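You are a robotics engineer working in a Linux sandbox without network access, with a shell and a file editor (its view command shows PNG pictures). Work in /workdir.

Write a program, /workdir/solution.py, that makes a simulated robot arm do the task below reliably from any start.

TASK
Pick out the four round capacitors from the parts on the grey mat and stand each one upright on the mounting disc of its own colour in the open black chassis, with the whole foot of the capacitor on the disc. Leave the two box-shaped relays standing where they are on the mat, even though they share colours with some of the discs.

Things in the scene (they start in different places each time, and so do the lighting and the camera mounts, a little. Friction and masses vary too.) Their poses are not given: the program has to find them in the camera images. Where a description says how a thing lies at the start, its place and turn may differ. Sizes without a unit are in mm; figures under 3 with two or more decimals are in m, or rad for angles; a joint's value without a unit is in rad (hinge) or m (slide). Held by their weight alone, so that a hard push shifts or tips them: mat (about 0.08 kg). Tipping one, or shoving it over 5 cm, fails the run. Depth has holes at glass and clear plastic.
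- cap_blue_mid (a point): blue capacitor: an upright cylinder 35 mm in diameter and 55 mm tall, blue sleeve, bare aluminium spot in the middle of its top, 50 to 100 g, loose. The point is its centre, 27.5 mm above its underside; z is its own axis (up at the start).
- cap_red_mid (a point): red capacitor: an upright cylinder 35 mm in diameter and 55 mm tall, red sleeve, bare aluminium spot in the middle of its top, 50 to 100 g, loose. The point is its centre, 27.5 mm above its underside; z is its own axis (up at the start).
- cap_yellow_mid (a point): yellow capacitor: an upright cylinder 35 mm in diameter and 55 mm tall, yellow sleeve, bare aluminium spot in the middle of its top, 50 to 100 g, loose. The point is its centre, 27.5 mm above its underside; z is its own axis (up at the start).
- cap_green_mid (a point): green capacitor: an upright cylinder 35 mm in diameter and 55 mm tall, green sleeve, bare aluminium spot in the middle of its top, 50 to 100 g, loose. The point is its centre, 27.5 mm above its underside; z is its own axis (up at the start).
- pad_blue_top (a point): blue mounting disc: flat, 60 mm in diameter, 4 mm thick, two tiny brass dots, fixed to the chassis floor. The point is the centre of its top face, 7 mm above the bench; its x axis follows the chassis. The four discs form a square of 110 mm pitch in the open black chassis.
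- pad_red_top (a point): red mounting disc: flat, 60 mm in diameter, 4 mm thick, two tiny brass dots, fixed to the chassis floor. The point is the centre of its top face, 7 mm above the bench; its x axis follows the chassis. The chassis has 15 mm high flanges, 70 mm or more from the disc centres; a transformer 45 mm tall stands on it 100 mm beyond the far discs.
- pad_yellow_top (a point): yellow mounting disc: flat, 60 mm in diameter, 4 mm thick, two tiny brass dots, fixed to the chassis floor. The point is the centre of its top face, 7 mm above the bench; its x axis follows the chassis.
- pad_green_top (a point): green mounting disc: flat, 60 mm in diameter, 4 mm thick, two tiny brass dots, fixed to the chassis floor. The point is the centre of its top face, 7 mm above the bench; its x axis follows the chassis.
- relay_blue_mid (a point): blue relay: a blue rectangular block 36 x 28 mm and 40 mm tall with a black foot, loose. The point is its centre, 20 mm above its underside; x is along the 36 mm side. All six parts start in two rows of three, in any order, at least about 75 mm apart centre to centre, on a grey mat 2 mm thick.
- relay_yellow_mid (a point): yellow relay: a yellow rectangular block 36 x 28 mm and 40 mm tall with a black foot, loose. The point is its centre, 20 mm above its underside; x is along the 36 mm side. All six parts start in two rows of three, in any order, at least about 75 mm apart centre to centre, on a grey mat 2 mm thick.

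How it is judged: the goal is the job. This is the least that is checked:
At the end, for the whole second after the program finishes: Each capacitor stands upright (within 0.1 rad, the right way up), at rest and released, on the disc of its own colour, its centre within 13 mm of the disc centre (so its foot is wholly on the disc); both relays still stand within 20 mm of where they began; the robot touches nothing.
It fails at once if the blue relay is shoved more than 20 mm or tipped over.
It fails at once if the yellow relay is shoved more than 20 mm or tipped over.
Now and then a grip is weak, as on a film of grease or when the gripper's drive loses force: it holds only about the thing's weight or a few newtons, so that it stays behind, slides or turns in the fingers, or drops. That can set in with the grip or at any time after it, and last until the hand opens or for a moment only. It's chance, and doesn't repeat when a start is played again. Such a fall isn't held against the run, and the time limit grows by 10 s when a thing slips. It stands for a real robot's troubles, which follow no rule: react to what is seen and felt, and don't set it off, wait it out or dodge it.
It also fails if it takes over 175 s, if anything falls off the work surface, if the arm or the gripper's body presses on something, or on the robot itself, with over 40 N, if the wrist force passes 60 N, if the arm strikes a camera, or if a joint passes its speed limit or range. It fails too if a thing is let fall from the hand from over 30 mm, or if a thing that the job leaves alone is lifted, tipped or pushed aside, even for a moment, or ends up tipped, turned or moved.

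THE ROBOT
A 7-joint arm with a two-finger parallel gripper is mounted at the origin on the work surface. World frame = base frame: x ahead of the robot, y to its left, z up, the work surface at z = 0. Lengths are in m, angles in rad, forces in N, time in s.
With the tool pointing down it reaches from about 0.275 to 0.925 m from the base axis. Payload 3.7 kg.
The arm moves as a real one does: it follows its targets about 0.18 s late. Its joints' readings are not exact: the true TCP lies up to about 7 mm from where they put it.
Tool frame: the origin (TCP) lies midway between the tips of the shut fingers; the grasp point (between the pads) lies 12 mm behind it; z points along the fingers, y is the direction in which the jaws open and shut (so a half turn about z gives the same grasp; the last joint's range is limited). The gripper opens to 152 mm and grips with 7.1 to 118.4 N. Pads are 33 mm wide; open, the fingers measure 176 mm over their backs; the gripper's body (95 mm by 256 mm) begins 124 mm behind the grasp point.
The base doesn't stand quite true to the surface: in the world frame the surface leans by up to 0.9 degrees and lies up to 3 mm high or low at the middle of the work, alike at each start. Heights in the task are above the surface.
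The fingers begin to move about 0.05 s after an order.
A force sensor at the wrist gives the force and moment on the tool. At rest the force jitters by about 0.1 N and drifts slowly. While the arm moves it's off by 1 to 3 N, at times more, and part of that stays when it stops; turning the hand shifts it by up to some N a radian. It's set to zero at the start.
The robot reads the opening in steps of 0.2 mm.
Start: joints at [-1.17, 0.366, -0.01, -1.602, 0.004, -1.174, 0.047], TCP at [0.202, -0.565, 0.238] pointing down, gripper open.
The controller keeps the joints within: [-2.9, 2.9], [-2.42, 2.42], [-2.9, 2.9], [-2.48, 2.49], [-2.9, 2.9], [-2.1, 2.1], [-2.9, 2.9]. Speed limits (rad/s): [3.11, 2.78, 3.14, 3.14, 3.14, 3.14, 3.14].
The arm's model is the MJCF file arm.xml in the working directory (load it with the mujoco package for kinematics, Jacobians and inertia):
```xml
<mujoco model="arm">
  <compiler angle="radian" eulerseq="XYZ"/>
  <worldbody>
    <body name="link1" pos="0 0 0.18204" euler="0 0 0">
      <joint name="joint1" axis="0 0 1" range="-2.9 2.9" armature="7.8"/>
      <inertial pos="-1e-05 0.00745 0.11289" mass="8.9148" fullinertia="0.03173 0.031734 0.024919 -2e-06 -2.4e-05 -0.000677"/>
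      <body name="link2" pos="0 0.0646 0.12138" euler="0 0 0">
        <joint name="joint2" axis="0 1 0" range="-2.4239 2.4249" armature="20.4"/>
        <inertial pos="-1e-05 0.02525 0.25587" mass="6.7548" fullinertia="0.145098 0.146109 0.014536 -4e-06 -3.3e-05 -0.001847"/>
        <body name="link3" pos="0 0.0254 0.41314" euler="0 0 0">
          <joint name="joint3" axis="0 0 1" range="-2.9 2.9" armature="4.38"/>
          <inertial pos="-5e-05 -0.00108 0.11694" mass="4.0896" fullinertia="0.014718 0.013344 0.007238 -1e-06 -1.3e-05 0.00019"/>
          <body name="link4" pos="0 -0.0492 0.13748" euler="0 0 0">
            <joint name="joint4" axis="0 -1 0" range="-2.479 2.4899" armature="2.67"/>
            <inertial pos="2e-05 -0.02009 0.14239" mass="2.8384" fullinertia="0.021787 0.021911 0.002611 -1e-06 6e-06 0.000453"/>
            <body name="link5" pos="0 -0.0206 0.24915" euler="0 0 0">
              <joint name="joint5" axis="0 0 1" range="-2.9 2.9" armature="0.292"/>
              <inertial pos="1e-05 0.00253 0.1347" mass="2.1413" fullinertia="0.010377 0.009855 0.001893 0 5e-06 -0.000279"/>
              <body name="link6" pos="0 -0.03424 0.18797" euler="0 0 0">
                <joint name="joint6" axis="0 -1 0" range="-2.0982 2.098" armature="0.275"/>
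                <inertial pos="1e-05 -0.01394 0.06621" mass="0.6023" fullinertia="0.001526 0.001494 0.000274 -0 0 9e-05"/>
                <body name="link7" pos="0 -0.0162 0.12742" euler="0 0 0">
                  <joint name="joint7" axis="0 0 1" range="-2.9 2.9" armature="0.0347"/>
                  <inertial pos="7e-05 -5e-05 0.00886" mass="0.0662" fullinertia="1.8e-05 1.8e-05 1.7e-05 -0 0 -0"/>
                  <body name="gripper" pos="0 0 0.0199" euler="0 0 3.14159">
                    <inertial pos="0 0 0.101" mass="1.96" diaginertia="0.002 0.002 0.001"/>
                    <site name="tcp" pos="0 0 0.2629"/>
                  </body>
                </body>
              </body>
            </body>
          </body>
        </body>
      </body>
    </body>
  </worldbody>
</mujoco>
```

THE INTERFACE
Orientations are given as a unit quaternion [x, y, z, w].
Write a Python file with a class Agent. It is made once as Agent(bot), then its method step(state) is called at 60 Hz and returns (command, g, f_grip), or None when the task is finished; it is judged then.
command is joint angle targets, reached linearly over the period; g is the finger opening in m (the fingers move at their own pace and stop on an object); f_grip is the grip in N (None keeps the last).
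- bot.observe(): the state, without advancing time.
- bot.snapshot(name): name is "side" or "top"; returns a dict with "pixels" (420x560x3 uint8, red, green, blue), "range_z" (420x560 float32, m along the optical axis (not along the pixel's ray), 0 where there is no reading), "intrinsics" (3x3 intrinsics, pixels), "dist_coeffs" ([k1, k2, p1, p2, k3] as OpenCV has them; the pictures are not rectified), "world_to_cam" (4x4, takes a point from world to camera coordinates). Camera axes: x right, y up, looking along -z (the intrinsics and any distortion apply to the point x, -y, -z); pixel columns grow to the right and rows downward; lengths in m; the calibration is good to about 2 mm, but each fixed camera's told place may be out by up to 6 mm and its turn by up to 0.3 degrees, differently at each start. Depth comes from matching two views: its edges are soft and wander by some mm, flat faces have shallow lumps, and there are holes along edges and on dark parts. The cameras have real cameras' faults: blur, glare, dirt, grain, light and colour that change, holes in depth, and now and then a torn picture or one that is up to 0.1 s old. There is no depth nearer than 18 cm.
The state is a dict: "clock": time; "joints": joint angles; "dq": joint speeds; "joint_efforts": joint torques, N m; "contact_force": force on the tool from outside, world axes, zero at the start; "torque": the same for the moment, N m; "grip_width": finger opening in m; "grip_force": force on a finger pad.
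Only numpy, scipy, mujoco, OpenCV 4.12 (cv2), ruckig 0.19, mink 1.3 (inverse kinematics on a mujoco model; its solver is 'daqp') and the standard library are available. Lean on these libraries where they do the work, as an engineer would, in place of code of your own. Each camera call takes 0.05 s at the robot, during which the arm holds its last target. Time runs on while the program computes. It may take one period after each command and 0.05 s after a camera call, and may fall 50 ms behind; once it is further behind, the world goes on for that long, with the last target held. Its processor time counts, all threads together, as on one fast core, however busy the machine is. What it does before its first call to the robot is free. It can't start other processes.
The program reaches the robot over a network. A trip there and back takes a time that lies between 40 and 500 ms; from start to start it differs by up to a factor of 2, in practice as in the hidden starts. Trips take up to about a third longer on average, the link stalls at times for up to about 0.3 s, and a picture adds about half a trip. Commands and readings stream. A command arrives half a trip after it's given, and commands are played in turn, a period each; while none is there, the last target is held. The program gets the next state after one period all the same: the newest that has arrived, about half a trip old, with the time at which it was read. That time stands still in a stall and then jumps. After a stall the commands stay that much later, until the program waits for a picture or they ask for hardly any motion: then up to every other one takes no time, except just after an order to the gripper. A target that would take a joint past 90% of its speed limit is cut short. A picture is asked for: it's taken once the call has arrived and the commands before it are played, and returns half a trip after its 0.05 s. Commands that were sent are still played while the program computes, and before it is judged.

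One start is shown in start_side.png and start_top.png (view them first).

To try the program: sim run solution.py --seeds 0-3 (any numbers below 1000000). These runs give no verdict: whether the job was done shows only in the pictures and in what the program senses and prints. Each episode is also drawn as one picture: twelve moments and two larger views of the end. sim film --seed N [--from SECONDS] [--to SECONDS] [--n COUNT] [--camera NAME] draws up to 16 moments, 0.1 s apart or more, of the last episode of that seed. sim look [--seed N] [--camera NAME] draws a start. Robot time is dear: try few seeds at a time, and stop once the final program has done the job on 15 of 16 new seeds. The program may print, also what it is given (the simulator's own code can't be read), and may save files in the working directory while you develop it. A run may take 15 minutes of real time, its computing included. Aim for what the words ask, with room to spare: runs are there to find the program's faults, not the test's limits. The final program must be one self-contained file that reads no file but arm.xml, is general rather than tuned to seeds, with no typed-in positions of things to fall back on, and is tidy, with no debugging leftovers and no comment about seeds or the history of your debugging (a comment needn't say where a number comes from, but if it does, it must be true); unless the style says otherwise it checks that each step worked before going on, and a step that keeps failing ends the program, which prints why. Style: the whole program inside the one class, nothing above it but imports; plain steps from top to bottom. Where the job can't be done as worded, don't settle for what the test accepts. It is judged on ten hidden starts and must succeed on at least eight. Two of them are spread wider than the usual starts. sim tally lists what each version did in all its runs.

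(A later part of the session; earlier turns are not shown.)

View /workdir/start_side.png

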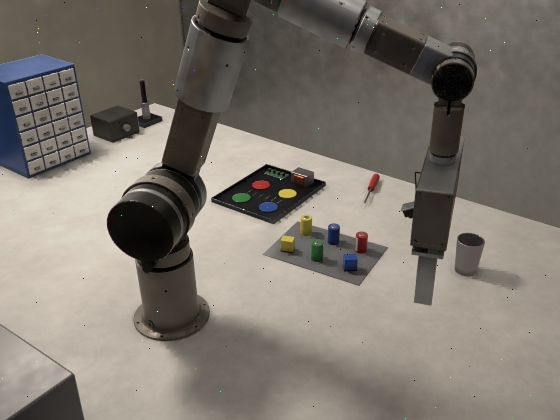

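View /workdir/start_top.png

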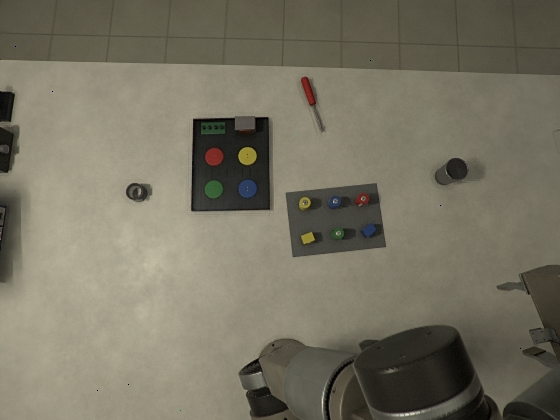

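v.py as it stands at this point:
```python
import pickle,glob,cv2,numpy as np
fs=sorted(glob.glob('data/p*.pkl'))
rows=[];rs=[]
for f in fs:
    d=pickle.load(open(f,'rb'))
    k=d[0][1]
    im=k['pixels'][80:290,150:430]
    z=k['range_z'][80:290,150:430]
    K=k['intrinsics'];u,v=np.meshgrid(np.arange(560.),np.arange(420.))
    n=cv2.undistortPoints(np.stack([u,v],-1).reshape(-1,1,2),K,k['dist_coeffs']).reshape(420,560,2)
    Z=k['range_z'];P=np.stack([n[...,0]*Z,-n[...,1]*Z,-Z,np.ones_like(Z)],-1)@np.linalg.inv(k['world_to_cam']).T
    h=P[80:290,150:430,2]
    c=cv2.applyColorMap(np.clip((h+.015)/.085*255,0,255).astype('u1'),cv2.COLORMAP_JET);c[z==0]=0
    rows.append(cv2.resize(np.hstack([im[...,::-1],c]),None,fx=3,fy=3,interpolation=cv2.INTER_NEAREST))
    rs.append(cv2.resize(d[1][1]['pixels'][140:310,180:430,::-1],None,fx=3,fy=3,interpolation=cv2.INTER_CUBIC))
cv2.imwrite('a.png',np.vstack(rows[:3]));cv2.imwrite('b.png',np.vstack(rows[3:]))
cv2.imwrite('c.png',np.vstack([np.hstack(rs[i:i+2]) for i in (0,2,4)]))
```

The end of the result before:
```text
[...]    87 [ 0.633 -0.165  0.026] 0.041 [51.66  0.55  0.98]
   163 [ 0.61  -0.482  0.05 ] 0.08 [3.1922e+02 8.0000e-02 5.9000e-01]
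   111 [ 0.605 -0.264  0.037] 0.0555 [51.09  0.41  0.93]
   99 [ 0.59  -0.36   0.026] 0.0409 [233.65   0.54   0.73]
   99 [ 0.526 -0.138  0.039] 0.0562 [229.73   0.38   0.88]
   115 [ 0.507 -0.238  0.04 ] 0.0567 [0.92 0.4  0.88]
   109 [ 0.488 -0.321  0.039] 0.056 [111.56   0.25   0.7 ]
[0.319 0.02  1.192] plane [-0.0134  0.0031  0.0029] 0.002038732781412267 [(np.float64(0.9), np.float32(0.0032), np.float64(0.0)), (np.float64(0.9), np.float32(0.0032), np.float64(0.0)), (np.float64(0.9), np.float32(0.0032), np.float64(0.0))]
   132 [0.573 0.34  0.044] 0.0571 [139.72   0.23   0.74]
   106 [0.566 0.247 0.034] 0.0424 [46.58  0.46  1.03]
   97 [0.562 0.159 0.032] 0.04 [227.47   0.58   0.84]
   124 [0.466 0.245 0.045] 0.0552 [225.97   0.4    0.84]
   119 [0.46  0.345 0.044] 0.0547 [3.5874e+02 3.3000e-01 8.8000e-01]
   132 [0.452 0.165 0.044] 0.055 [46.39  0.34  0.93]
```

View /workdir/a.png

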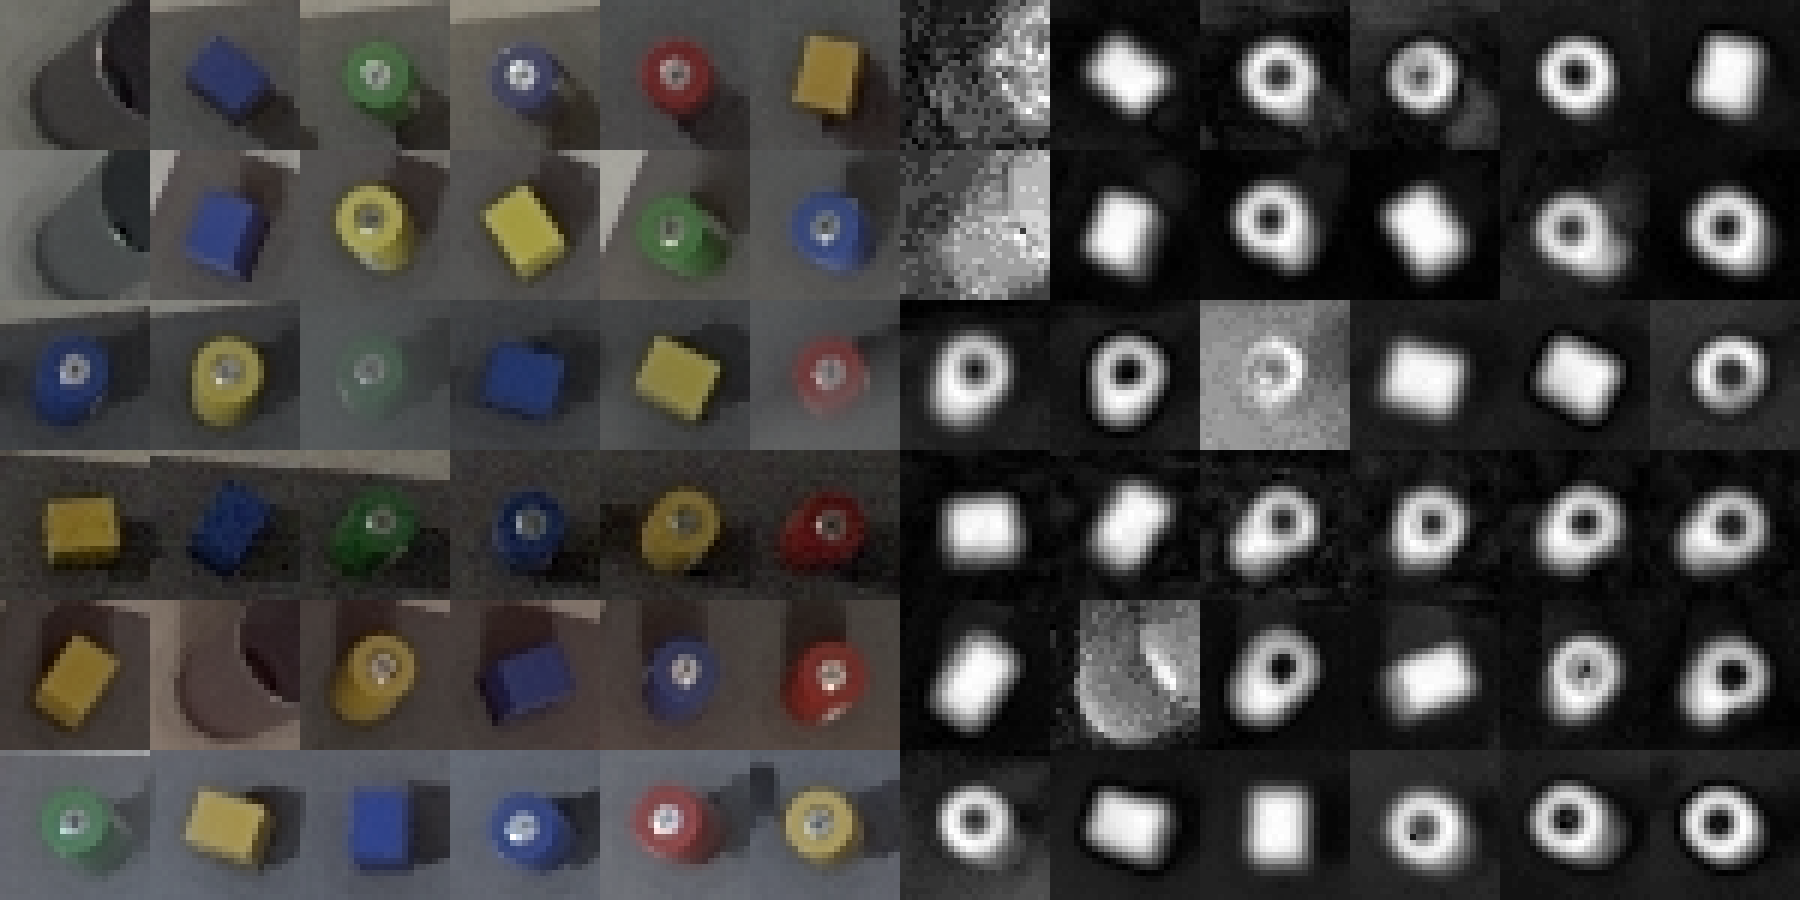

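```bash
cd /workdir; cat > solution.py <<'E'
import itertools

import cv2
import mink
import mujoco
import numpy as np
import ruckig
from scipy import ndimage
from scipy.interpolate import CubicSpline
from scipy.sparse.csgraph import dijkstra
from scipy.spatial import cKDTree
from scipy.spatial.transform import Rotation


class Agent:
    """Looks, moves one capacitor, and looks again, until all four stand on their discs."""

    PERIOD = 1 / 60
    UP = np.array([0.0, 0.0, 1.0])
    HUES = {"red": 0, "yellow": 50, "green": 128, "blue": 228}  # degrees

    # Sizes in m.
    CAP_RADIUS, CAP_LENGTH = 0.0175, 0.055
    DISC_RADIUS, DISC_TOP, DISC_PITCH = 0.030, 0.007, 0.110
    MAT_TOP = 0.002
    OPEN, SHUT, EMPTY = 0.076, 0.012, 0.024  # finger openings; below EMPTY nothing is held
    HOVER = 0.20  # TCP height for free travel
    CENTRED = 0.006  # a capacitor further than this from its disc's centre is moved again

    GRIP, TOUCH = 15.0, 4.0  # N
    MAX_TRIES = 6

    def __init__(self, bot):
        self.model = mujoco.MjModel.from_xml_path("arm.xml")
        self.arm = mink.Configuration(self.model)
        self.tool_task = mink.FrameTask("tcp", "site", position_cost=1.0, orientation_cost=0.5)
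        self.posture_task = mink.PostureTask(self.model, cost=[0, 0, 0.01, 0, 0, 0, 0])
        self.posture_task.set_target(np.zeros(7))
        self.limits = [mink.ConfigurationLimit(self.model, min_distance_from_limits=0.08)]

        self.bot = bot
        self.state = bot.observe()
        self.home = np.array(self.state["joints"])
        self.target = self.home.copy()
        self.opening, self.grip = self.OPEN, self.GRIP
        self.hand_error = np.zeros(2)  # where the hand goes, as the camera sees it, less where it is sent
        self.program = self.run()

    def step(self, state):
        self.state = state
        try:
            next(self.program)
        except StopIteration:
            return None
        except RuntimeError as reason:
            print(f"Stopped at {state['clock']:.1f} s: {reason}")
            return None
        return self.target, self.opening, self.grip

    # ------------------------------------------------------------------ the job

    def run(self):
        self.survey()
        tries = dict.fromkeys(self.HUES, 0)
        while True:
            todo = [name for name in self.HUES if not self.is_mounted(name)]
            if not todo:
                print(f"All four capacitors stand on their discs ({self.state['clock']:.1f} s).")
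                return
            name = max(todo, key=lambda n: np.linalg.norm(self.discs[n] - self.mat))
            tries[name] += 1
            if tries[name] > self.MAX_TRIES:
                raise RuntimeError(f"the {name} capacitor is not on its disc after {self.MAX_TRIES} tries")
            pick, place = self.plan_transfer(name)
            placed = yield from self.transfer(name, pick, place)
            yield from self.swing(self.home)
            self.look()
            self.caps = {n: self.find_capacitor(n) for n in self.HUES}
            miss = self.caps[name]["xy"] - self.discs[name]
            print(f"{name}: {self.caps[name]['pose']}, {1000 * np.linalg.norm(miss):.1f} mm from its disc's centre")
            if placed and self.caps[name]["pose"] == "upright" and np.linalg.norm(miss) < 0.02:
                jaws = place[1][:2, 1]
                self.hand_error += (miss @ jaws) * jaws

    def is_mounted(self, name):
        cap = self.caps[name]
        return cap["pose"] == "upright" and np.linalg.norm(cap["xy"] - self.discs[name]) < self.CENTRED

    def transfer(self, name, pick, place):
        (pick_at, pick_turn), (place_at, place_turn) = pick, place
        self.opening, self.grip = self.OPEN, self.GRIP
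        above = self.line(self.home, np.r_[pick_at[:2], self.HOVER], pick_turn)
        yield from self.swing(above[-1])
        yield from self.move(pick_at + 0.06 * self.UP, pick_turn, 0.3)
        yield from self.settle()
        yield from self.move(pick_at, pick_turn, 0.08)
        yield from self.settle()

        held = yield from self.close_hand()
        route, lift = self.plan_route(name, pick_at[:2], place_at[:2])
        z = pick_at[2] + lift
        held = held and (yield from self.move(np.r_[pick_at[:2], z], pick_turn, 0.1, self.is_empty))
        for xy in route:
            held = held and (yield from self.move(np.r_[xy, z], place_turn, 0.18, self.is_empty))
        held = held and (yield from self.set_down(place_at, place_turn))
        if not held:
            print(f"{name}: slipped out of the fingers at {self.state['clock']:.1f} s")
        yield from self.settle()
        yield from self.open_hand()
        at, turn = self.tool_pose(self.target)
        yield from self.move(np.r_[at[:2], self.HOVER], turn, 0.25)
        return held

    def set_down(self, at, turn):
        yield from self.settle()
        rest = self.state["contact_force"][2]
        ended = lambda: self.is_empty() or self.state["contact_force"][2] - rest > self.TOUCH
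        if (yield from self.move(at + 0.006 * self.UP, turn, 0.04, ended)):
            yield from self.move(at - 0.008 * self.UP, turn, 0.007, ended)
        return not self.is_empty()

    # ------------------------------------------------------------------ planning

    def plan_transfer(self, name):
        cap = self.caps[name]
        if cap["pose"] != "upright":
            raise RuntimeError(f"{name} is {cap['pose']}")
        obstacles = self.obstacles(name, 0.014)
        pick_at = self.hand_point(cap["xy"], self.floor(cap["xy"]) + 0.018)
        place_at = self.hand_point(self.discs[name], self.DISC_TOP + 0.018)
        options = []
        for heading in np.radians(np.arange(-90, 90, 7.5)):
            turn = self.tool_turn(heading + np.pi)
            room = min(self.room(obstacles, pick_at, turn), self.room(obstacles, place_at, turn))
            options.append((min(room, 0.035) - 0.002 * abs(heading), room, turn))
        _, room, turn = max(options, key=lambda option: option[0])
        return (pick_at, turn), (place_at, turn)

    def room(self, obstacles, at, turn):
        """Least distance from the open fingers and the gripper's body to the obstacle points."""
        local = (obstacles - at) @ turn
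        local[:, :2] = np.abs(local[:, :2])
        finger = ([0, self.OPEN / 2, -0.136], [0.0165, self.OPEN / 2 + 0.012, 0])
        body = ([0, 0, -0.4], [0.0475, 0.128, -0.136])
        return min(np.linalg.norm(local - np.clip(local, *box), axis=1).min() for box in (finger, body))

    def plan_route(self, name, start, goal):
        """Corners of a route that goes round the other parts, and how far to lift for it."""
        obstacles = self.obstacles(name, 0.028)
        low, high = np.minimum(start, goal) - 0.18, np.maximum(start, goal) + 0.18
        cells = np.stack(np.meshgrid(*map(np.arange, low, high, (0.01, 0.01)), indexing="ij"), -1)
        gap = cKDTree(obstacles[:, :2]).query(cells, distance_upper_bound=0.1)[0]
        reach = np.linalg.norm(cells, axis=-1)
        toll = 1 + 30 * np.clip(1 - gap / 0.085, 0, 1) ** 2 + 1000 * ((reach < 0.31) | (reach > 0.80))
        nodes = np.vstack([start, goal, cells[2::4, 2::4].reshape(-1, 2)])
        legs = nodes[None] - nodes[:, None]
        cost = np.zeros(legs.shape[:2])
        for share in np.linspace(0, 1, 25):
            cell = ((nodes[:, None] + share * legs - low) / 0.01).round().astype(int)
            cost += toll[cell[..., 0], cell[..., 1]] / 25
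        before = dijkstra(cost * np.linalg.norm(legs, axis=-1) + 0.1, indices=0, return_predecessors=True)[1]
        order = [1]
        while order[0] != 0:
            order.insert(0, before[order[0]])
        corners = nodes[order]
        track = np.vstack([np.linspace(a, b, 50) for a, b in zip(corners, corners[1:])])
        under = obstacles[cKDTree(track).query(obstacles[:, :2])[0] < 0.04]
        return corners[1:], np.max(under[:, 2] + 0.02, initial=0.055)

    def obstacles(self, name, taller_than):
        """Points, in the arm's frame, of all that stands on the bench but the named capacitor."""
        own = ndimage.binary_dilation(self.caps[name]["mask"], iterations=3)
        seen = self.workspace & ~own & (self.height > taller_than) & (self.height < 0.18)
        return self.hand_point(self.points[seen][:, :2], self.height[seen])

    def floor(self, xy):
        """Height above the bench of what a capacitor at xy rests on."""
        on_disc = any(np.linalg.norm(xy - disc) < self.DISC_RADIUS for disc in self.discs.values())
        return self.DISC_TOP if on_disc else self.MAT_TOP

    def hand_point(self, xy, height):
        """The arm's coordinates of a place that the camera sees at xy, at a height above the bench."""
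        z = (xy - self.middle) @ self.bench[:2] + height
        return np.concatenate([xy - self.hand_error, z[..., None]], axis=-1)

    @staticmethod
    def tool_turn(heading, lean=0.0):
        """Tool pointing down, x towards the heading, then the wrist leant over towards the heading."""
        return Rotation.from_euler("ZYX", [heading, lean, np.pi]).as_matrix()

    # ------------------------------------------------------------------ seeing

    def survey(self):
        """Finds the discs, the relays and the capacitors at the start."""
        self.look()
        self.discs = self.find_discs()
        self.relays = {}
        self.caps = {name: self.find_capacitor(name) for name in self.HUES}
        self.mat = np.mean([cap["xy"] for cap in self.caps.values()], axis=0)
        self.middle = (self.mat + np.mean(list(self.discs.values()), axis=0)) / 2

    def look(self):
        """Takes the median of three top pictures, and maps height above the bench and colour."""
        shots = [self.bot.snapshot("top") for _ in range(3)]
        pixels = np.median([shot["pixels"] for shot in shots], axis=0).astype(np.float32)
        ranges = np.sort([shot["range_z"] for shot in shots], axis=0)
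        depth = np.where(ranges[0] > 0, ranges[1], ranges[2])
        nearest = ndimage.distance_transform_edt(depth == 0, return_distances=False, return_indices=True)
        depth = cv2.medianBlur(depth[tuple(nearest)], 3)

        grid = np.indices(depth.shape, dtype=float)[::-1].reshape(2, -1).T
        flat = cv2.undistortPoints(grid[:, None].copy(), shots[0]["intrinsics"], shots[0]["dist_coeffs"])[:, 0]
        to_world = np.linalg.inv(shots[0]["world_to_cam"])
        self.eye = to_world[:3, 3]
        self.rays = (np.c_[flat[:, 0], -flat[:, 1], -np.ones(len(flat))] @ to_world[:3, :3].T).reshape(*depth.shape, 3)
        self.points = self.eye + self.rays * depth[..., None]

        reach = np.linalg.norm(self.points[..., :2], axis=-1)
        self.workspace = (reach > 0.22) & (reach < 0.93) & (self.points[..., 0] > 0.15)
        self.height = self.points[..., 2]
        for band in (0.025, 0.008, 0.004):
            on_bench = self.workspace & (np.abs(self.height) < band)
            sample = self.points[on_bench][::7]
            self.bench = np.linalg.lstsq(np.c_[sample[:, :2], np.ones(len(sample))], sample[:, 2], rcond=None)[0]
            self.height = self.points[..., 2] - self.points[..., :2] @ self.bench[:2] - self.bench[2]

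        # Colour as a complex number (angle: hue), with the light's tint and any veil of glare taken out.
        balanced = pixels / np.median(pixels[on_bench], axis=0)
        chroma = balanced @ np.exp(2j * np.pi * np.arange(3) / 3)
        veil = [ndimage.median_filter(part[::4, ::4], 13) for part in (chroma.real, chroma.imag)]
        veil = [cv2.resize(part, depth.shape[::-1]) for part in veil]
        self.chroma = chroma - veil[0] - 1j * veil[1]

    def tint(self, name):
        """How strongly each pixel shows the named colour, and which pixels have that colour."""
        turned = self.chroma * np.exp(-1j * np.radians(self.HUES[name]))
        smooth = ndimage.gaussian_filter(turned, 0.8)
        spread = np.radians(25 if name in ("red", "yellow") else 45)
        return turned.real, self.workspace & (np.abs(np.angle(smooth)) < spread) & (np.abs(smooth) > 0.05)

    def blobs(self, mask, least, most):
        labels, _ = ndimage.label(mask)
        sizes = np.bincount(labels.ravel())
        return [labels == i for i in np.flatnonzero((sizes >= least) & (sizes <= most)) if i]

    def project(self, mask, height):
        """Where the masked pixels' rays cross the level at a height above the bench."""
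        normal = np.r_[-self.bench[:2], 1]
        along = (self.bench[2] + height - self.eye @ normal) / (self.rays[mask] @ normal)
        return self.eye[:2] + self.rays[mask][:, :2] * along[:, None]

    def find_discs(self):
        """Centres of the four flat round patches, one of each colour, that form the square."""
        candidates = []
        for name in self.HUES:
            tint, coloured = self.tint(name)
            centres = []
            for blob in self.blobs(coloured & (self.height < 0.02), 120, 3000):
                strong = blob & (tint > 0.5 * np.percentile(tint[blob], 80))
                for patch in self.blobs(strong, 120, 600):
                    centre, radius = cv2.minEnclosingCircle(self.project(patch, self.DISC_TOP).astype(np.float32))
                    if abs(radius - self.DISC_RADIUS) < 0.007:
                        centres.append(self.project(ndimage.binary_fill_holes(patch), self.DISC_TOP).mean(axis=0))
            candidates.append(centres)
        square = self.DISC_PITCH * np.sqrt([1, 1, 1, 1, 2, 2])
        for centres in itertools.product(*candidates):
            spans = sorted(np.linalg.norm(a - b) for a, b in itertools.combinations(centres, 2))
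            if np.abs(spans - square).max() < 0.007:
                return dict(zip(self.HUES, centres))
        raise RuntimeError("the four discs cannot be seen")

    def find_capacitor(self, name):
        tint, coloured = self.tint(name)
        found = []
        for blob in self.blobs(ndimage.binary_fill_holes(ndimage.binary_closing(coloured & (self.height > 0.024))), 50, 400):
            top = np.percentile(self.height[blob], 80)
            if 0.05 < top < 0.07:
                middle = self.points[blob & (self.height > top - 0.012)][:, :2].mean(axis=0)
                xy, contrast = self.find_spot(tint, blob, middle, self.floor(middle) + self.CAP_LENGTH)
                found.append({"xy": xy, "mask": blob, "pose": "upright", "contrast": contrast, "top": top, "mid": middle})
        if not found:
            raise RuntimeError(f"the {name} capacitor cannot be seen")
        return max(found, key=lambda cap: cap["contrast"])

    def find_spot(self, tint, blob, middle, height):
        """The centre of the colourless spot within a coloured ring, and how plain it is (0 to 1)."""
        near = ndimage.binary_dilation(blob, iterations=4)
        xy, values = self.project(near, height), tint[near]
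        steps = np.arange(-0.008, 0.0081, 0.0005)
        centres = middle + np.array(list(itertools.product(steps, steps)))
        radius = np.linalg.norm(xy - centres[:, None], axis=-1)
        spot, ring = np.exp(-((radius / 0.007) ** 4)), np.exp(-(((radius - 0.013) / 0.003) ** 2))
        spot, ring = spot @ values / spot.sum(axis=1), ring @ values / ring.sum(axis=1)
        best = np.argmax(ring - spot)
        return centres[best], (ring[best] - spot[best]) / np.percentile(tint[blob], 80)

    # ------------------------------------------------------------------ moving

    def tool_pose(self, joints):
        self.arm.update(joints)
        pose = self.arm.get_transform_frame_to_world("tcp", "site")
        return pose.translation().copy(), pose.rotation().as_matrix()

    def line(self, joints, at, turn):
        """Joint angles along a straight move of the tool, or None if the arm cannot follow it."""
        start_at, start_turn = self.tool_pose(joints)
        twist = Rotation.from_matrix(turn @ start_turn.T).as_rotvec()
        count = 2 + int(max(np.linalg.norm(at - start_at) / 0.02, np.linalg.norm(twist) / 0.08))
        path = [joints]
        for share in np.arange(1, count + 1) / count:
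            rotation = mink.SO3.from_matrix(Rotation.from_rotvec(share * twist).as_matrix() @ start_turn)
            self.tool_task.set_target(mink.SE3.from_rotation_and_translation(rotation, start_at + share * (at - start_at)))
            for _ in range(3):
                change = mink.solve_ik(self.arm, [self.tool_task, self.posture_task], 1.0, "daqp", 1e-6, limits=self.limits)
                self.arm.integrate_inplace(change, 1.0)
            if np.linalg.norm(self.tool_task.compute_error(self.arm)) > 0.002 or np.abs(self.arm.q - path[-1]).max() > 0.3:
                return None
            path.append(self.arm.q.copy())
        return np.array(path)

    def move(self, at, turn, speed, stop=None):
        """Moves the tool in a straight line. Returns False if the stop condition cut the move short."""
        length = np.linalg.norm(at - self.tool_pose(self.target)[0])
        path = self.line(self.target, at, turn)
        if path is None:
            raise RuntimeError(f"the arm cannot reach {at.round(3)}")
        return (yield from self.follow(path, length / speed, stop))

    def swing(self, joints):
        """Moves in joint space, high above the bench, and waits for the arm to arrive."""
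        yield from self.follow(np.array([self.target, joints]), 0.0, None)
        yield from self.settle()

    def follow(self, path, seconds, stop):
        """Plays a joint path, cruising for the given time, or longer if a joint would pass 1.1 rad/s."""
        seconds = max(seconds, np.abs(np.diff(path, axis=0)).max() * (len(path) - 1) / 1.1, 0.05)
        profile, timing = ruckig.InputParameter(1), ruckig.Trajectory(1)
        profile.target_position = [1.0]
        profile.max_velocity, profile.max_acceleration, profile.max_jerk = [1 / seconds], [3 / seconds], [25 / seconds]
        ruckig.Ruckig(1).calculate(profile, timing)
        curve = CubicSpline(np.linspace(0, 1, len(path)), path)
        for t in np.arange(self.PERIOD, timing.duration + self.PERIOD, self.PERIOD):
            if stop and stop():
                return False
            self.target = curve(timing.at_time(min(t, timing.duration))[0][0])
            yield
        return True

    def wait(self, done, patience):
        """Holds still until the condition is met. Returns False if patience (s) runs out first."""
        deadline = self.state["clock"] + patience
        while not done():
            if self.state["clock"] > deadline:
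                return False
            yield
        return True

    def settle(self):
        arrived = lambda: np.abs(self.state["joints"] - self.target).max() < 0.004 and np.abs(self.state["dq"]).max() < 0.015
        yield from self.wait(arrived, 2.0)

    def is_empty(self):
        return self.state["grip_width"] < self.EMPTY

    def close_hand(self):
        """Returns whether the fingers have closed on something as wide as a capacitor."""
        self.opening = self.SHUT
        gripped = lambda: self.state["grip_width"] < 2 * self.CAP_RADIUS + 0.004
        yield from self.wait(gripped, 3.0)
        yield from self.wait(self.is_empty, 0.3)
        return gripped() and not self.is_empty()

    def open_hand(self):
        self.opening = self.OPEN
        if not (yield from self.wait(lambda: self.state["grip_width"] > self.OPEN - 0.004, 4.0)):
            raise RuntimeError("the fingers do not open")
E
cat > mkdev.py <<'E'
import sys
src=open('solution.py').read()
extra=open(sys.argv[1]).read() if len(sys.argv)>1 else ''
open('dev.py','w').write(src+'''
import pickle,time,os
Base=Agent
class Spy:
    def __init__(s,bot): s.bot=bot; s.shots=[]
    def observe(s): return s.bot.observe()
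    def snapshot(s,n):
        k=s.bot.snapshot(n); s.shots.append((n,k)); return k
class Agent(Base):
    def __init__(s,bot):
        s.log=[]; super().__init__(Spy(bot))
    def step(s,st):
        try: r=super().step(st)
        except Exception:
            import traceback; print(traceback.format_exc()); r=None
        s.log.append(np.r_[st['clock'],st['joints'],s.target,st['contact_force'],st['torque'],st['grip_width'],st['grip_force'],s.opening])
        if r is None or (len(s.log)%3000==0):
            if not hasattr(s,'fn'): s.fn='data/r%d.pkl'%(int(time.time()*1000)%10**9)
            pickle.dump((s.bot.shots,np.array(s.log)),open(s.fn,'wb'))
            if r is None: print(s.fn,'hand_error',s.hand_error.round(4))
        return r
'''+extra)
E
cat > off.py <<'E'
import pickle,glob,numpy as np,time,sys
from solution import Agent
class B:
    def __init__(s,shots): s.s={n:[k for m,k in shots if m==n] for n in('top','side')}
    def observe(s): return dict(joints=np.array([-1.17,.366,-.01,-1.602,.004,-1.174,.047]),clock=0)
    def snapshot(s,n): return s.s[n].pop(0)
if __name__=='__main__':
  for f in sorted(glob.glob('data/p*.pkl')):
    a=Agent(B(pickle.load(open(f,'rb'))));t=time.time();a.survey();print(f,time.time()-t,{k:v.round(3) for k,v in a.discs.items()})
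    for n,c in a.caps.items():
        t=time.time();p,q=a.plan_transfer(n);r=a.plan_route(n,p[0][:2],q[0][:2]);l=a.line(a.home,np.r_[p[0][:2],.2],p[1])
        print('  ',n,c['xy'].round(4),((c['xy']-c['mid'])*1e3).round(1),round(c['contrast'],2),round(c['top'],4),r[0].round(2).tolist(),round(r[1],3),None if l is None else l[-1].round(2),round(time.time()-t,2))
E
python off.py
```

```text
data/p1799213676649.pkl 0.48079657554626465 {'red': array([ 0.565, -0.085]), 'yellow': array([ 0.674, -0.081]), 'green': array([ 0.679, -0.191]), 'blue': array([ 0.57 , -0.195])}
   red [0.4196 0.0589] [0.5 2. ] 0.68 0.0558 [[0.56, -0.09]] 0.055 None 0.05
   yellow [0.3899 0.2443] [-1.5 -2.5] 0.7 0.0564 [[0.27, 0.2], [0.35, -0.04], [0.67, -0.08]] 0.055 None 0.08
   green [0.518  0.1691] [-0.5 -2. ] 0.6 0.0556 [[0.64, 0.13], [0.68, -0.19]] 0.055 None 0.07
   blue [0.5099 0.253 ] [0.5 2. ] 0.26 0.0552 [[0.67, 0.24], [0.57, -0.2]] 0.055 None 0.06
data/p1799213677191.pkl 0.4358663558959961 {'red': array([ 0.515, -0.14 ]), 'yellow': array([ 0.598, -0.009]), 'green': array([ 0.491, -0.034]), 'blue': array([ 0.622, -0.116])}
   red [0.4202 0.1692] [1. 1.] 0.68 0.0567 [[0.52, -0.14]] 0.055 [ 1.02  0.35 -0.71 -1.86  0.26 -1.03  2.82] 0.06
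   yellow [0.5576 0.2159] [ 1.5 -1. ] 0.58 0.0559 [[0.64, 0.15], [0.6, -0.01]] 0.055 [ 0.74  0.52 -0.48 -1.56  0.26 -1.13  2.82] 0.04
   green [0.495  0.3541] [-1.5  0.5] 0.57 0.0553 [[0.33, 0.37], [0.33, 0.09], [0.49, -0.03]] 0.055 [ 1.23  0.86 -1.12 -1.43  0.78 -1.34  2.82] 0.05
   blue [0.4539 0.2548] [0.5 1. ] 0.62 0.0563 [[0.37, 0.28], [0.29, 0.12], [0.62, -0.12]] 0.055 [ 1.    0.42 -0.58 -1.73  0.26 -1.07  2.82] 0.06
data/p1799213677248.pkl 0.41786932945251465 {'red': array([0.488, 0.342]), 'yellow': array([0.568, 0.209]), 'green': array([0.595, 0.314]), 'blue': array([0.462, 0.233])}
   red [0.4717 0.044 ] [ 0.5 -0.5] 0.61 0.0565 [[0.49, 0.34]] 0.055 None 0.04
   yellow [ 0.5922 -0.0372] [0.5 1. ] 0.66 0.0565 [[0.73, 0.04], [0.53, 0.16], [0.57, 0.21]] 0.055 None 0.04
   green [0.5753 0.0616] [3. 3.] 0.74 0.0561 [[0.54, 0.18], [0.59, 0.31]] 0.055 None 0.04
   blue [ 0.6082 -0.1304] [0. 2.] 0.56 0.0558 [[0.54, -0.25], [0.42, -0.21], [0.34, 0.03], [0.46, 0.23]] 0.055 None 0.06
data/p1799213678838.pkl 0.416593074798584 {'red': array([0.59 , 0.319]), 'yellow': array([0.461, 0.235]), 'green': array([0.482, 0.342]), 'blue': array([0.568, 0.213])}
   red [ 0.5391 -0.231 ] [-1.  -0.5] 0.62 0.0571 [[0.38, -0.19], [0.59, 0.32]] 0.055 [-0.35  0.37  0.   -1.69 -0.   -1.08  2.  ] 0.05
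   yellow [ 0.5412 -0.1332] [ 1.5 -1.5] 0.61 0.0561 [[0.46, -0.13], [0.46, 0.24]] 0.055 [-0.19  0.33  0.   -1.76 -0.   -1.06  2.17] 0.05
   green [ 0.6541 -0.2434] [ 1.  -0.5] 0.51 0.0554 [[0.76, -0.2], [0.76, -0.0], [0.56, 0.12], [0.48, 0.34]] 0.055 [-0.31  0.56  0.   -1.39 -0.   -1.19  2.04] 0.07
   blue [ 0.5551 -0.0482] [ 1.  -2.5] 0.51 0.0549 [[0.57, 0.21]] 0.055 [-0.03  0.32  0.   -1.76 -0.   -1.06  2.45] 0.04
data/p1799213684503.pkl 0.41864919662475586 {'red': array([0.404, 0.295]), 'yellow': array([0.488, 0.164]), 'green': array([0.381, 0.187]), 'blue': array([0.511, 0.27 ])}
   red [ 0.5069 -0.2368] [-1.   0.5] 0.8 0.0555 [[0.4, -0.16], [0.4, 0.29]] 0.055 [-0.38  0.33  0.   -1.75 -0.   -1.06  2.1 ] 0.06
   yellow [ 0.6075 -0.2648] [1.  0.5] 0.63 0.0557 [[0.69, -0.26], [0.77, -0.14], [0.49, 0.06], [0.49, 0.16]] 0.055 [-0.37  0.5   0.   -1.49 -0.   -1.15  2.25] 0.06
   green [ 0.4852 -0.3238] [-2.5 -3. ] 0.53 0.0573 [[0.42, -0.32], [0.38, 0.19]] 0.055 [-0.54  0.37  0.   -1.7  -0.   -1.08  1.95] 0.07
   blue [ 0.527 -0.139] [0. 0.] 0.4 0.0574 [[0.47, 0.18], [0.51, 0.27]] 0.055 [ 0.21  0.46 -0.58 -1.67  0.28 -1.09  2.82] 0.05
data/p1799213684773.pkl 0.41484832763671875 {'red': array([ 0.563, -0.009]), 'yellow': array([ 0.551, -0.118]), 'green': array([ 0.66, -0.13]), 'blue': array([ 0.672, -0.022])}
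   red [0.4612 0.3465] [2.  2.5] 0.71 0.0549 [[0.38, 0.35], [0.34, 0.11], [0.56, -0.01]] 0.055 None 0.05
   yellow [0.4542 0.1664] [0.  1.5] 0.63 0.055 [[0.55, -0.12]] 0.055 [ 0.41  0.21  0.   -1.93 -0.   -1.01  2.64] 0.05
   green [0.5755 0.3405] [1.5 0.5] 0.63 0.0565 [[0.7, 0.31], [0.66, -0.13]] 0.055 [ 0.74  0.56 -0.25 -1.42  0.15 -1.18  2.82] 0.06
   blue [0.4647 0.2464] [-2.   0.5] 0.66 0.0555 [[0.34, 0.26], [0.34, 0.1], [0.67, -0.02]] 0.055 [ 0.55  0.27  0.   -1.83 -0.   -1.03  2.38] 0.06
```

```bash
cd /workdir; python - <<'E'
s=open('solution.py').read()
s=s.replace("""            turn = self.tool_turn(heading + np.pi)""","""            turn = self.tool_turn(heading)""")
s=s.replace("""        above = self.line(self.home, np.r_[pick_at[:2], self.HOVER], pick_turn)
""","""        above = self.line(self.facing(pick_at), np.r_[pick_at[:2], self.HOVER], pick_turn)
""")
s=s.replace("""    def line(self""",'''    def facing(self, at):
        """The start posture, swung round the base towards a point."""
        return np.r_[np.arctan2(at[1], at[0]), self.home[1:]]

    def line(self''')
s=s.replace("""        self.chroma = chroma - veil[0] - 1j * veil[1]
""","""        self.chroma = chroma - veil[0] - 1j * veil[1]
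        self.brightness = balanced.mean(axis=-1)
""")
s=s.replace("self.find_spot(tint, blob,","self.find_spot(tint / (self.brightness + 0.2), blob,")
open('solution.py','w').write(s)
E
sed -i 's/a.line(a.home/a.line(a.facing(p[0])/' off.py; python off.py | cut -c1-200 | grep -v data; python mkdev.py; sim run dev.py --seeds 0-1
```

```text
   red [0.4191 0.0589] [0. 2.] 0.76 0.0558 [[0.56, -0.09]] 0.055 [ 0.21  0.1   0.   -2.05 -0.   -0.99  1.13] 0.04
   yellow [0.3899 0.2438] [-1.5 -3. ] 0.72 0.0564 [[0.27, 0.2], [0.35, -0.04], [0.67, -0.08]] 0.055 [ 0.62  0.17  0.   -1.98 -0.   -1.    0.62] 0.06
   green [0.518  0.1691] [-0.5 -2. ] 0.69 0.0556 [[0.64, 0.13], [0.68, -0.19]] 0.055 [ 0.37  0.31 -0.   -1.79  0.   -1.05  1.16] 0.05
   blue [0.5104 0.2525] [1.  1.5] 0.55 0.0552 [[0.67, 0.24], [0.57, -0.2]] 0.055 [ 0.51  0.34 -0.   -1.73  0.   -1.07  1.43] 0.04
   red [0.4202 0.1692] [1. 1.] 0.73 0.0567 [[0.52, -0.14]] 0.055 [ 0.45  0.15  0.   -1.99 -0.   -1.   -0.07] 0.04
   yellow [0.5566 0.2154] [ 0.5 -1.5] 0.49 0.0559 [[0.64, 0.15], [0.6, -0.01]] 0.055 [ 0.42  0.39  0.   -1.66 -0.   -1.09 -0.1 ] 0.03
   green [0.4945 0.3536] [-2.  0.] 0.6 0.0553 [[0.33, 0.37], [0.33, 0.09], [0.49, -0.03]] 0.055 [ 0.67  0.41  0.   -1.64 -0.   -1.1   0.28] 0.04
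   blue [0.4539 0.2548] [0.5 1. ] 0.69 0.0563 [[0.37, 0.28], [0.29, 0.12], [0.62, -0.12]] 0.055 [ 0.57  0.27  0.   -1.84 -0.   -1.03 -0.08] 0.05
   red [0.4717 0.044 ] [ 0.5 -0.5] 0.67 0.0565 [[0.49, 0.34]] 0.055 [ 0.16  0.19  0.   -1.95 -0.   -1.01  0.94] 0.03
   yellow [ 0.5917 -0.0372] [0. 1.] 0.6 0.0565 [[0.73, 0.04], [0.53, 0.16], [0.57, 0.21]] 0.055 [-0.01  0.38 -0.   -1.67  0.   -1.09  0.64] 0.03
   green [0.5753 0.0611] [3.  2.5] 0.75 0.0561 [[0.54, 0.18], [0.59, 0.31]] 0.055 [ 0.16  0.36 -0.   -1.71  0.   -1.07  0.68] 0.03
   blue [ 0.6082 -0.1304] [0. 2.] 0.72 0.0558 [[0.54, -0.25], [0.42, -0.21], [0.34, 0.03], [0.46, 0.23]] 0.055 [-0.16  0.43 -0.   -1.6   0.   -1.11  0.75] 0.05
   red [ 0.5386 -0.231 ] [-1.5 -0.5] 0.7 0.0571 [[0.38, -0.19], [0.59, 0.32]] 0.055 [-0.35  0.37  0.   -1.69 -0.   -1.08 -1.14] 0.05
   yellow [ 0.5407 -0.1327] [ 1. -1.] 0.55 0.0561 [[0.46, -0.13], [0.46, 0.24]] 0.055 [-0.19  0.32  0.   -1.76 -0.   -1.06 -0.97] 0.04
   green [ 0.6536 -0.2429] [0.5 0. ] 0.58 0.0554 [[0.76, -0.2], [0.76, -0.0], [0.56, 0.12], [0.48, 0.34]] 0.055 [-0.31  0.56  0.   -1.39 -0.   -1.19 -1.1 ] 0.07
   blue [ 0.5546 -0.0477] [ 0.5 -2. ] 0.66 0.0549 [[0.57, 0.21]] 0.055 [-0.03  0.32  0.   -1.76 -0.   -1.06 -0.69] 0.03
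   red [ 0.5069 -0.2363] [-1.  1.] 0.79 0.0555 [[0.4, -0.16], [0.4, 0.29]] 0.055 [-0.38  0.33  0.   -1.76 -0.   -1.06 -1.04] 0.05
   yellow [ 0.607  -0.2638] [0.5 1.5] 0.59 0.0557 [[0.69, -0.26], [0.77, -0.14], [0.49, 0.06], [0.49, 0.16]] 0.055 [-0.36  0.5   0.   -1.49 -0.   -1.15 -0.89] 0.05
   green [ 0.4852 -0.3233] [-2.5 -2.5] 0.66 0.0573 [[0.42, -0.32], [0.38, 0.19]] 0.055 [-0.54  0.37  0.   -1.7  -0.   -1.08 -1.32] 0.05
   blue [ 0.527 -0.139] [0. 0.] 0.62 0.0574 [[0.47, 0.18], [0.51, 0.27]] 0.055 [-0.2   0.31  0.   -1.79 -0.   -1.05 -0.07] 0.03
   red [0.4612 0.3465] [2.  2.5] 0.76 0.0549 [[0.38, 0.35], [0.34, 0.11], [0.56, -0.01]] 0.055 [ 0.7   0.36 -0.   -1.71  0.   -1.07  1.48] 0.05
   yellow [0.4537 0.1664] [-0.5  1.5] 0.61 0.055 [[0.55, -0.12]] 0.055 [ 0.41  0.2  -0.   -1.93  0.   -1.01 -0.5 ] 0.04
   green [0.5755 0.3405] [1.5 0.5] 0.69 0.0565 [[0.7, 0.31], [0.66, -0.13]] 0.055 [ 0.58  0.51  0.   -1.48 -0.   -1.16 -0.21] 0.04
   blue [0.4647 0.2464] [-2.   0.5] 0.73 0.0555 [[0.34, 0.26], [0.34, 0.1], [0.67, -0.02]] 0.055 [ 0.55  0.27  0.   -1.83 -0.   -1.03 -0.76] 0.05
seed 0: ran (106.99 s, 1.52 s of it while the program computed)
  peaks (forces smoothed over 0.04 s; joint_speed as a share of its limit): {'wrist_N': 30.97, 'joint_speed': 0.35}
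  printed:
    red: upright, 8.8 mm from its disc's centre
    red: upright, 3.6 mm from its disc's centre
    green: upright, 0.6 mm from its disc's centre
    blue: upright, 2.7 mm from its disc's centre
    yellow: upright, 2.1 mm from its disc's centre
    All four capacitors stand on their discs (104.3 s).
    data/r214015293.pkl hand_error [0.0081 0.0023]
seed 1: ran (115.45 s, 1.73 s of it while the program computed)
  peaks (forces smoothed over 0.04 s; joint_speed as a share of its limit): {'wrist_N': 36.67, 'joint_speed': 0.35}
  printed:
    blue: upright, 8.3 mm from its disc's centre
    blue: upright, 3.1 mm from its disc's centre
    red: upright, 1.5 mm from its disc's centre
    yellow: upright, 1.7 mm from its disc's centre
    green: slipped out of the fingers at 87.8 s
    green: upright, 386.7 mm from its disc's centre
    green: upright, 0.9 mm from its disc's centre
    All four capacitors stand on their discs (112.9 s).
    data/r214015351.pkl hand_error [-0.004   0.0079]
seed 0 drawn, picture: /workdir/pics/film_8_0.png
seed 1 drawn, picture: /workdir/pics/film_8_1.png
2 run
```

View /workdir/pics/film_8_1.png

```bash
cd /workdir; python -c "import matplotlib" ; cat > pl.py <<'E'
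import pickle,sys,numpy as np,cv2,mujoco
m=mujoco.MjModel.from_xml_path('arm.xml');d=mujoco.MjData(m)
def fk(q):
    d.qpos[:]=q;mujoco.mj_kinematics(m,d);return d.site_xpos[0].copy()
L=pickle.load(open(sys.argv[1],'rb'))[1];t0,t1=map(float,sys.argv[2:4]);L=L[(L[:,0]>t0)&(L[:,0]<t1)]
P=np.array([fk(q) for q in L[:,1:8]]);T=np.array([fk(q) for q in L[:,8:15]])
pan=[('z',[P[:,2]*1e3,T[:,2]*1e3],(0,120)),('xy err',list(((P-T)*1e3).T),(-5,5)),('F',list(L[:,15:18].T),(-10,40)),('tq',list(L[:,18:21].T),(-1,1)),('w',[L[:,21]*1e3,L[:,22],L[:,23]*1e3],(0,80))]
W,H=1800,220;im=np.full((H*len(pan),W,3),255,'u1')
for i,(n,ys,(a,b)) in enumerate(pan):
    for v in np.linspace(a,b,11)[:-1]:
        y=int(H*(i+1)-(v-a)/(b-a)*H);cv2.line(im,(0,y),(W,y),(225,)*3);cv2.putText(im,'%g'%round(v,2),(0,y),0,.35,(0,0,0))
    for y,c in zip(ys,[(0,0,255),(0,160,0),(255,0,0)]):
        cv2.polylines(im,[np.c_[(L[:,0]-t0)/(t1-t0)*W,H*(i+1)-np.clip((y-a)/(b-a),0,1)*H].astype('i4')],False,c)
    cv2.putText(im,n,(40,H*i+15),0,.5,(0,0,0))
for t in range(int(t0)+1,int(t1)+1):
    x=int((t-t0)/(t1-t0)*W);cv2.putText(im,str(t),(x,12),0,.35,(0,0,0))
cv2.imwrite('a.png',im)
E
python pl.py data/r214015351.pkl 60 113
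```

View /workdir/a.png

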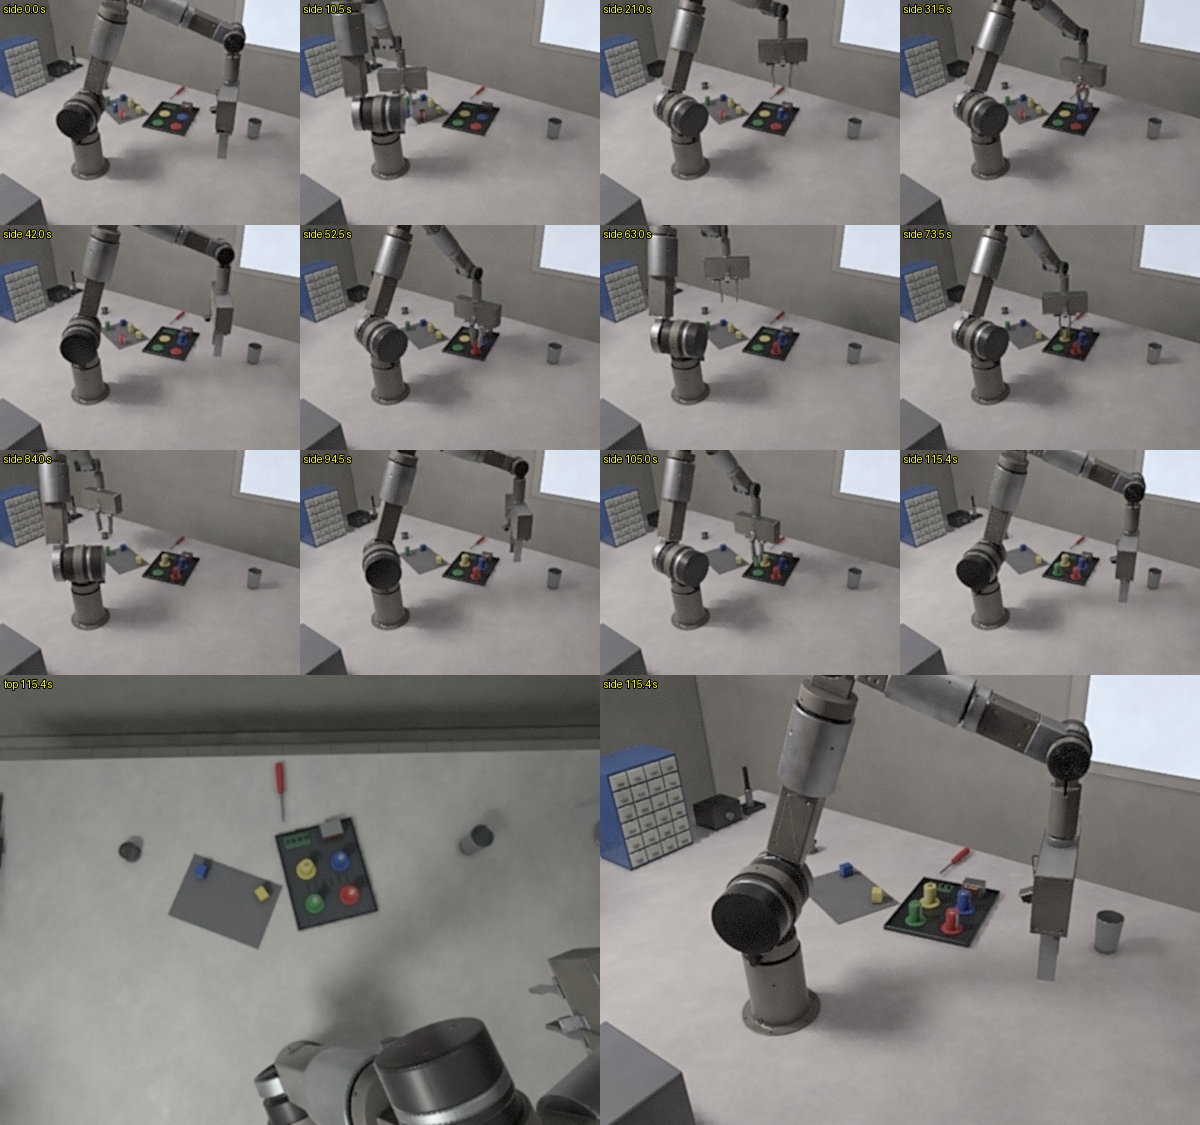

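```text
Traceback (most recent call last):
  File "<string>", line 1, in <module>
    import matplotlib
ModuleNotFoundError: No module named 'matplotlib'
```

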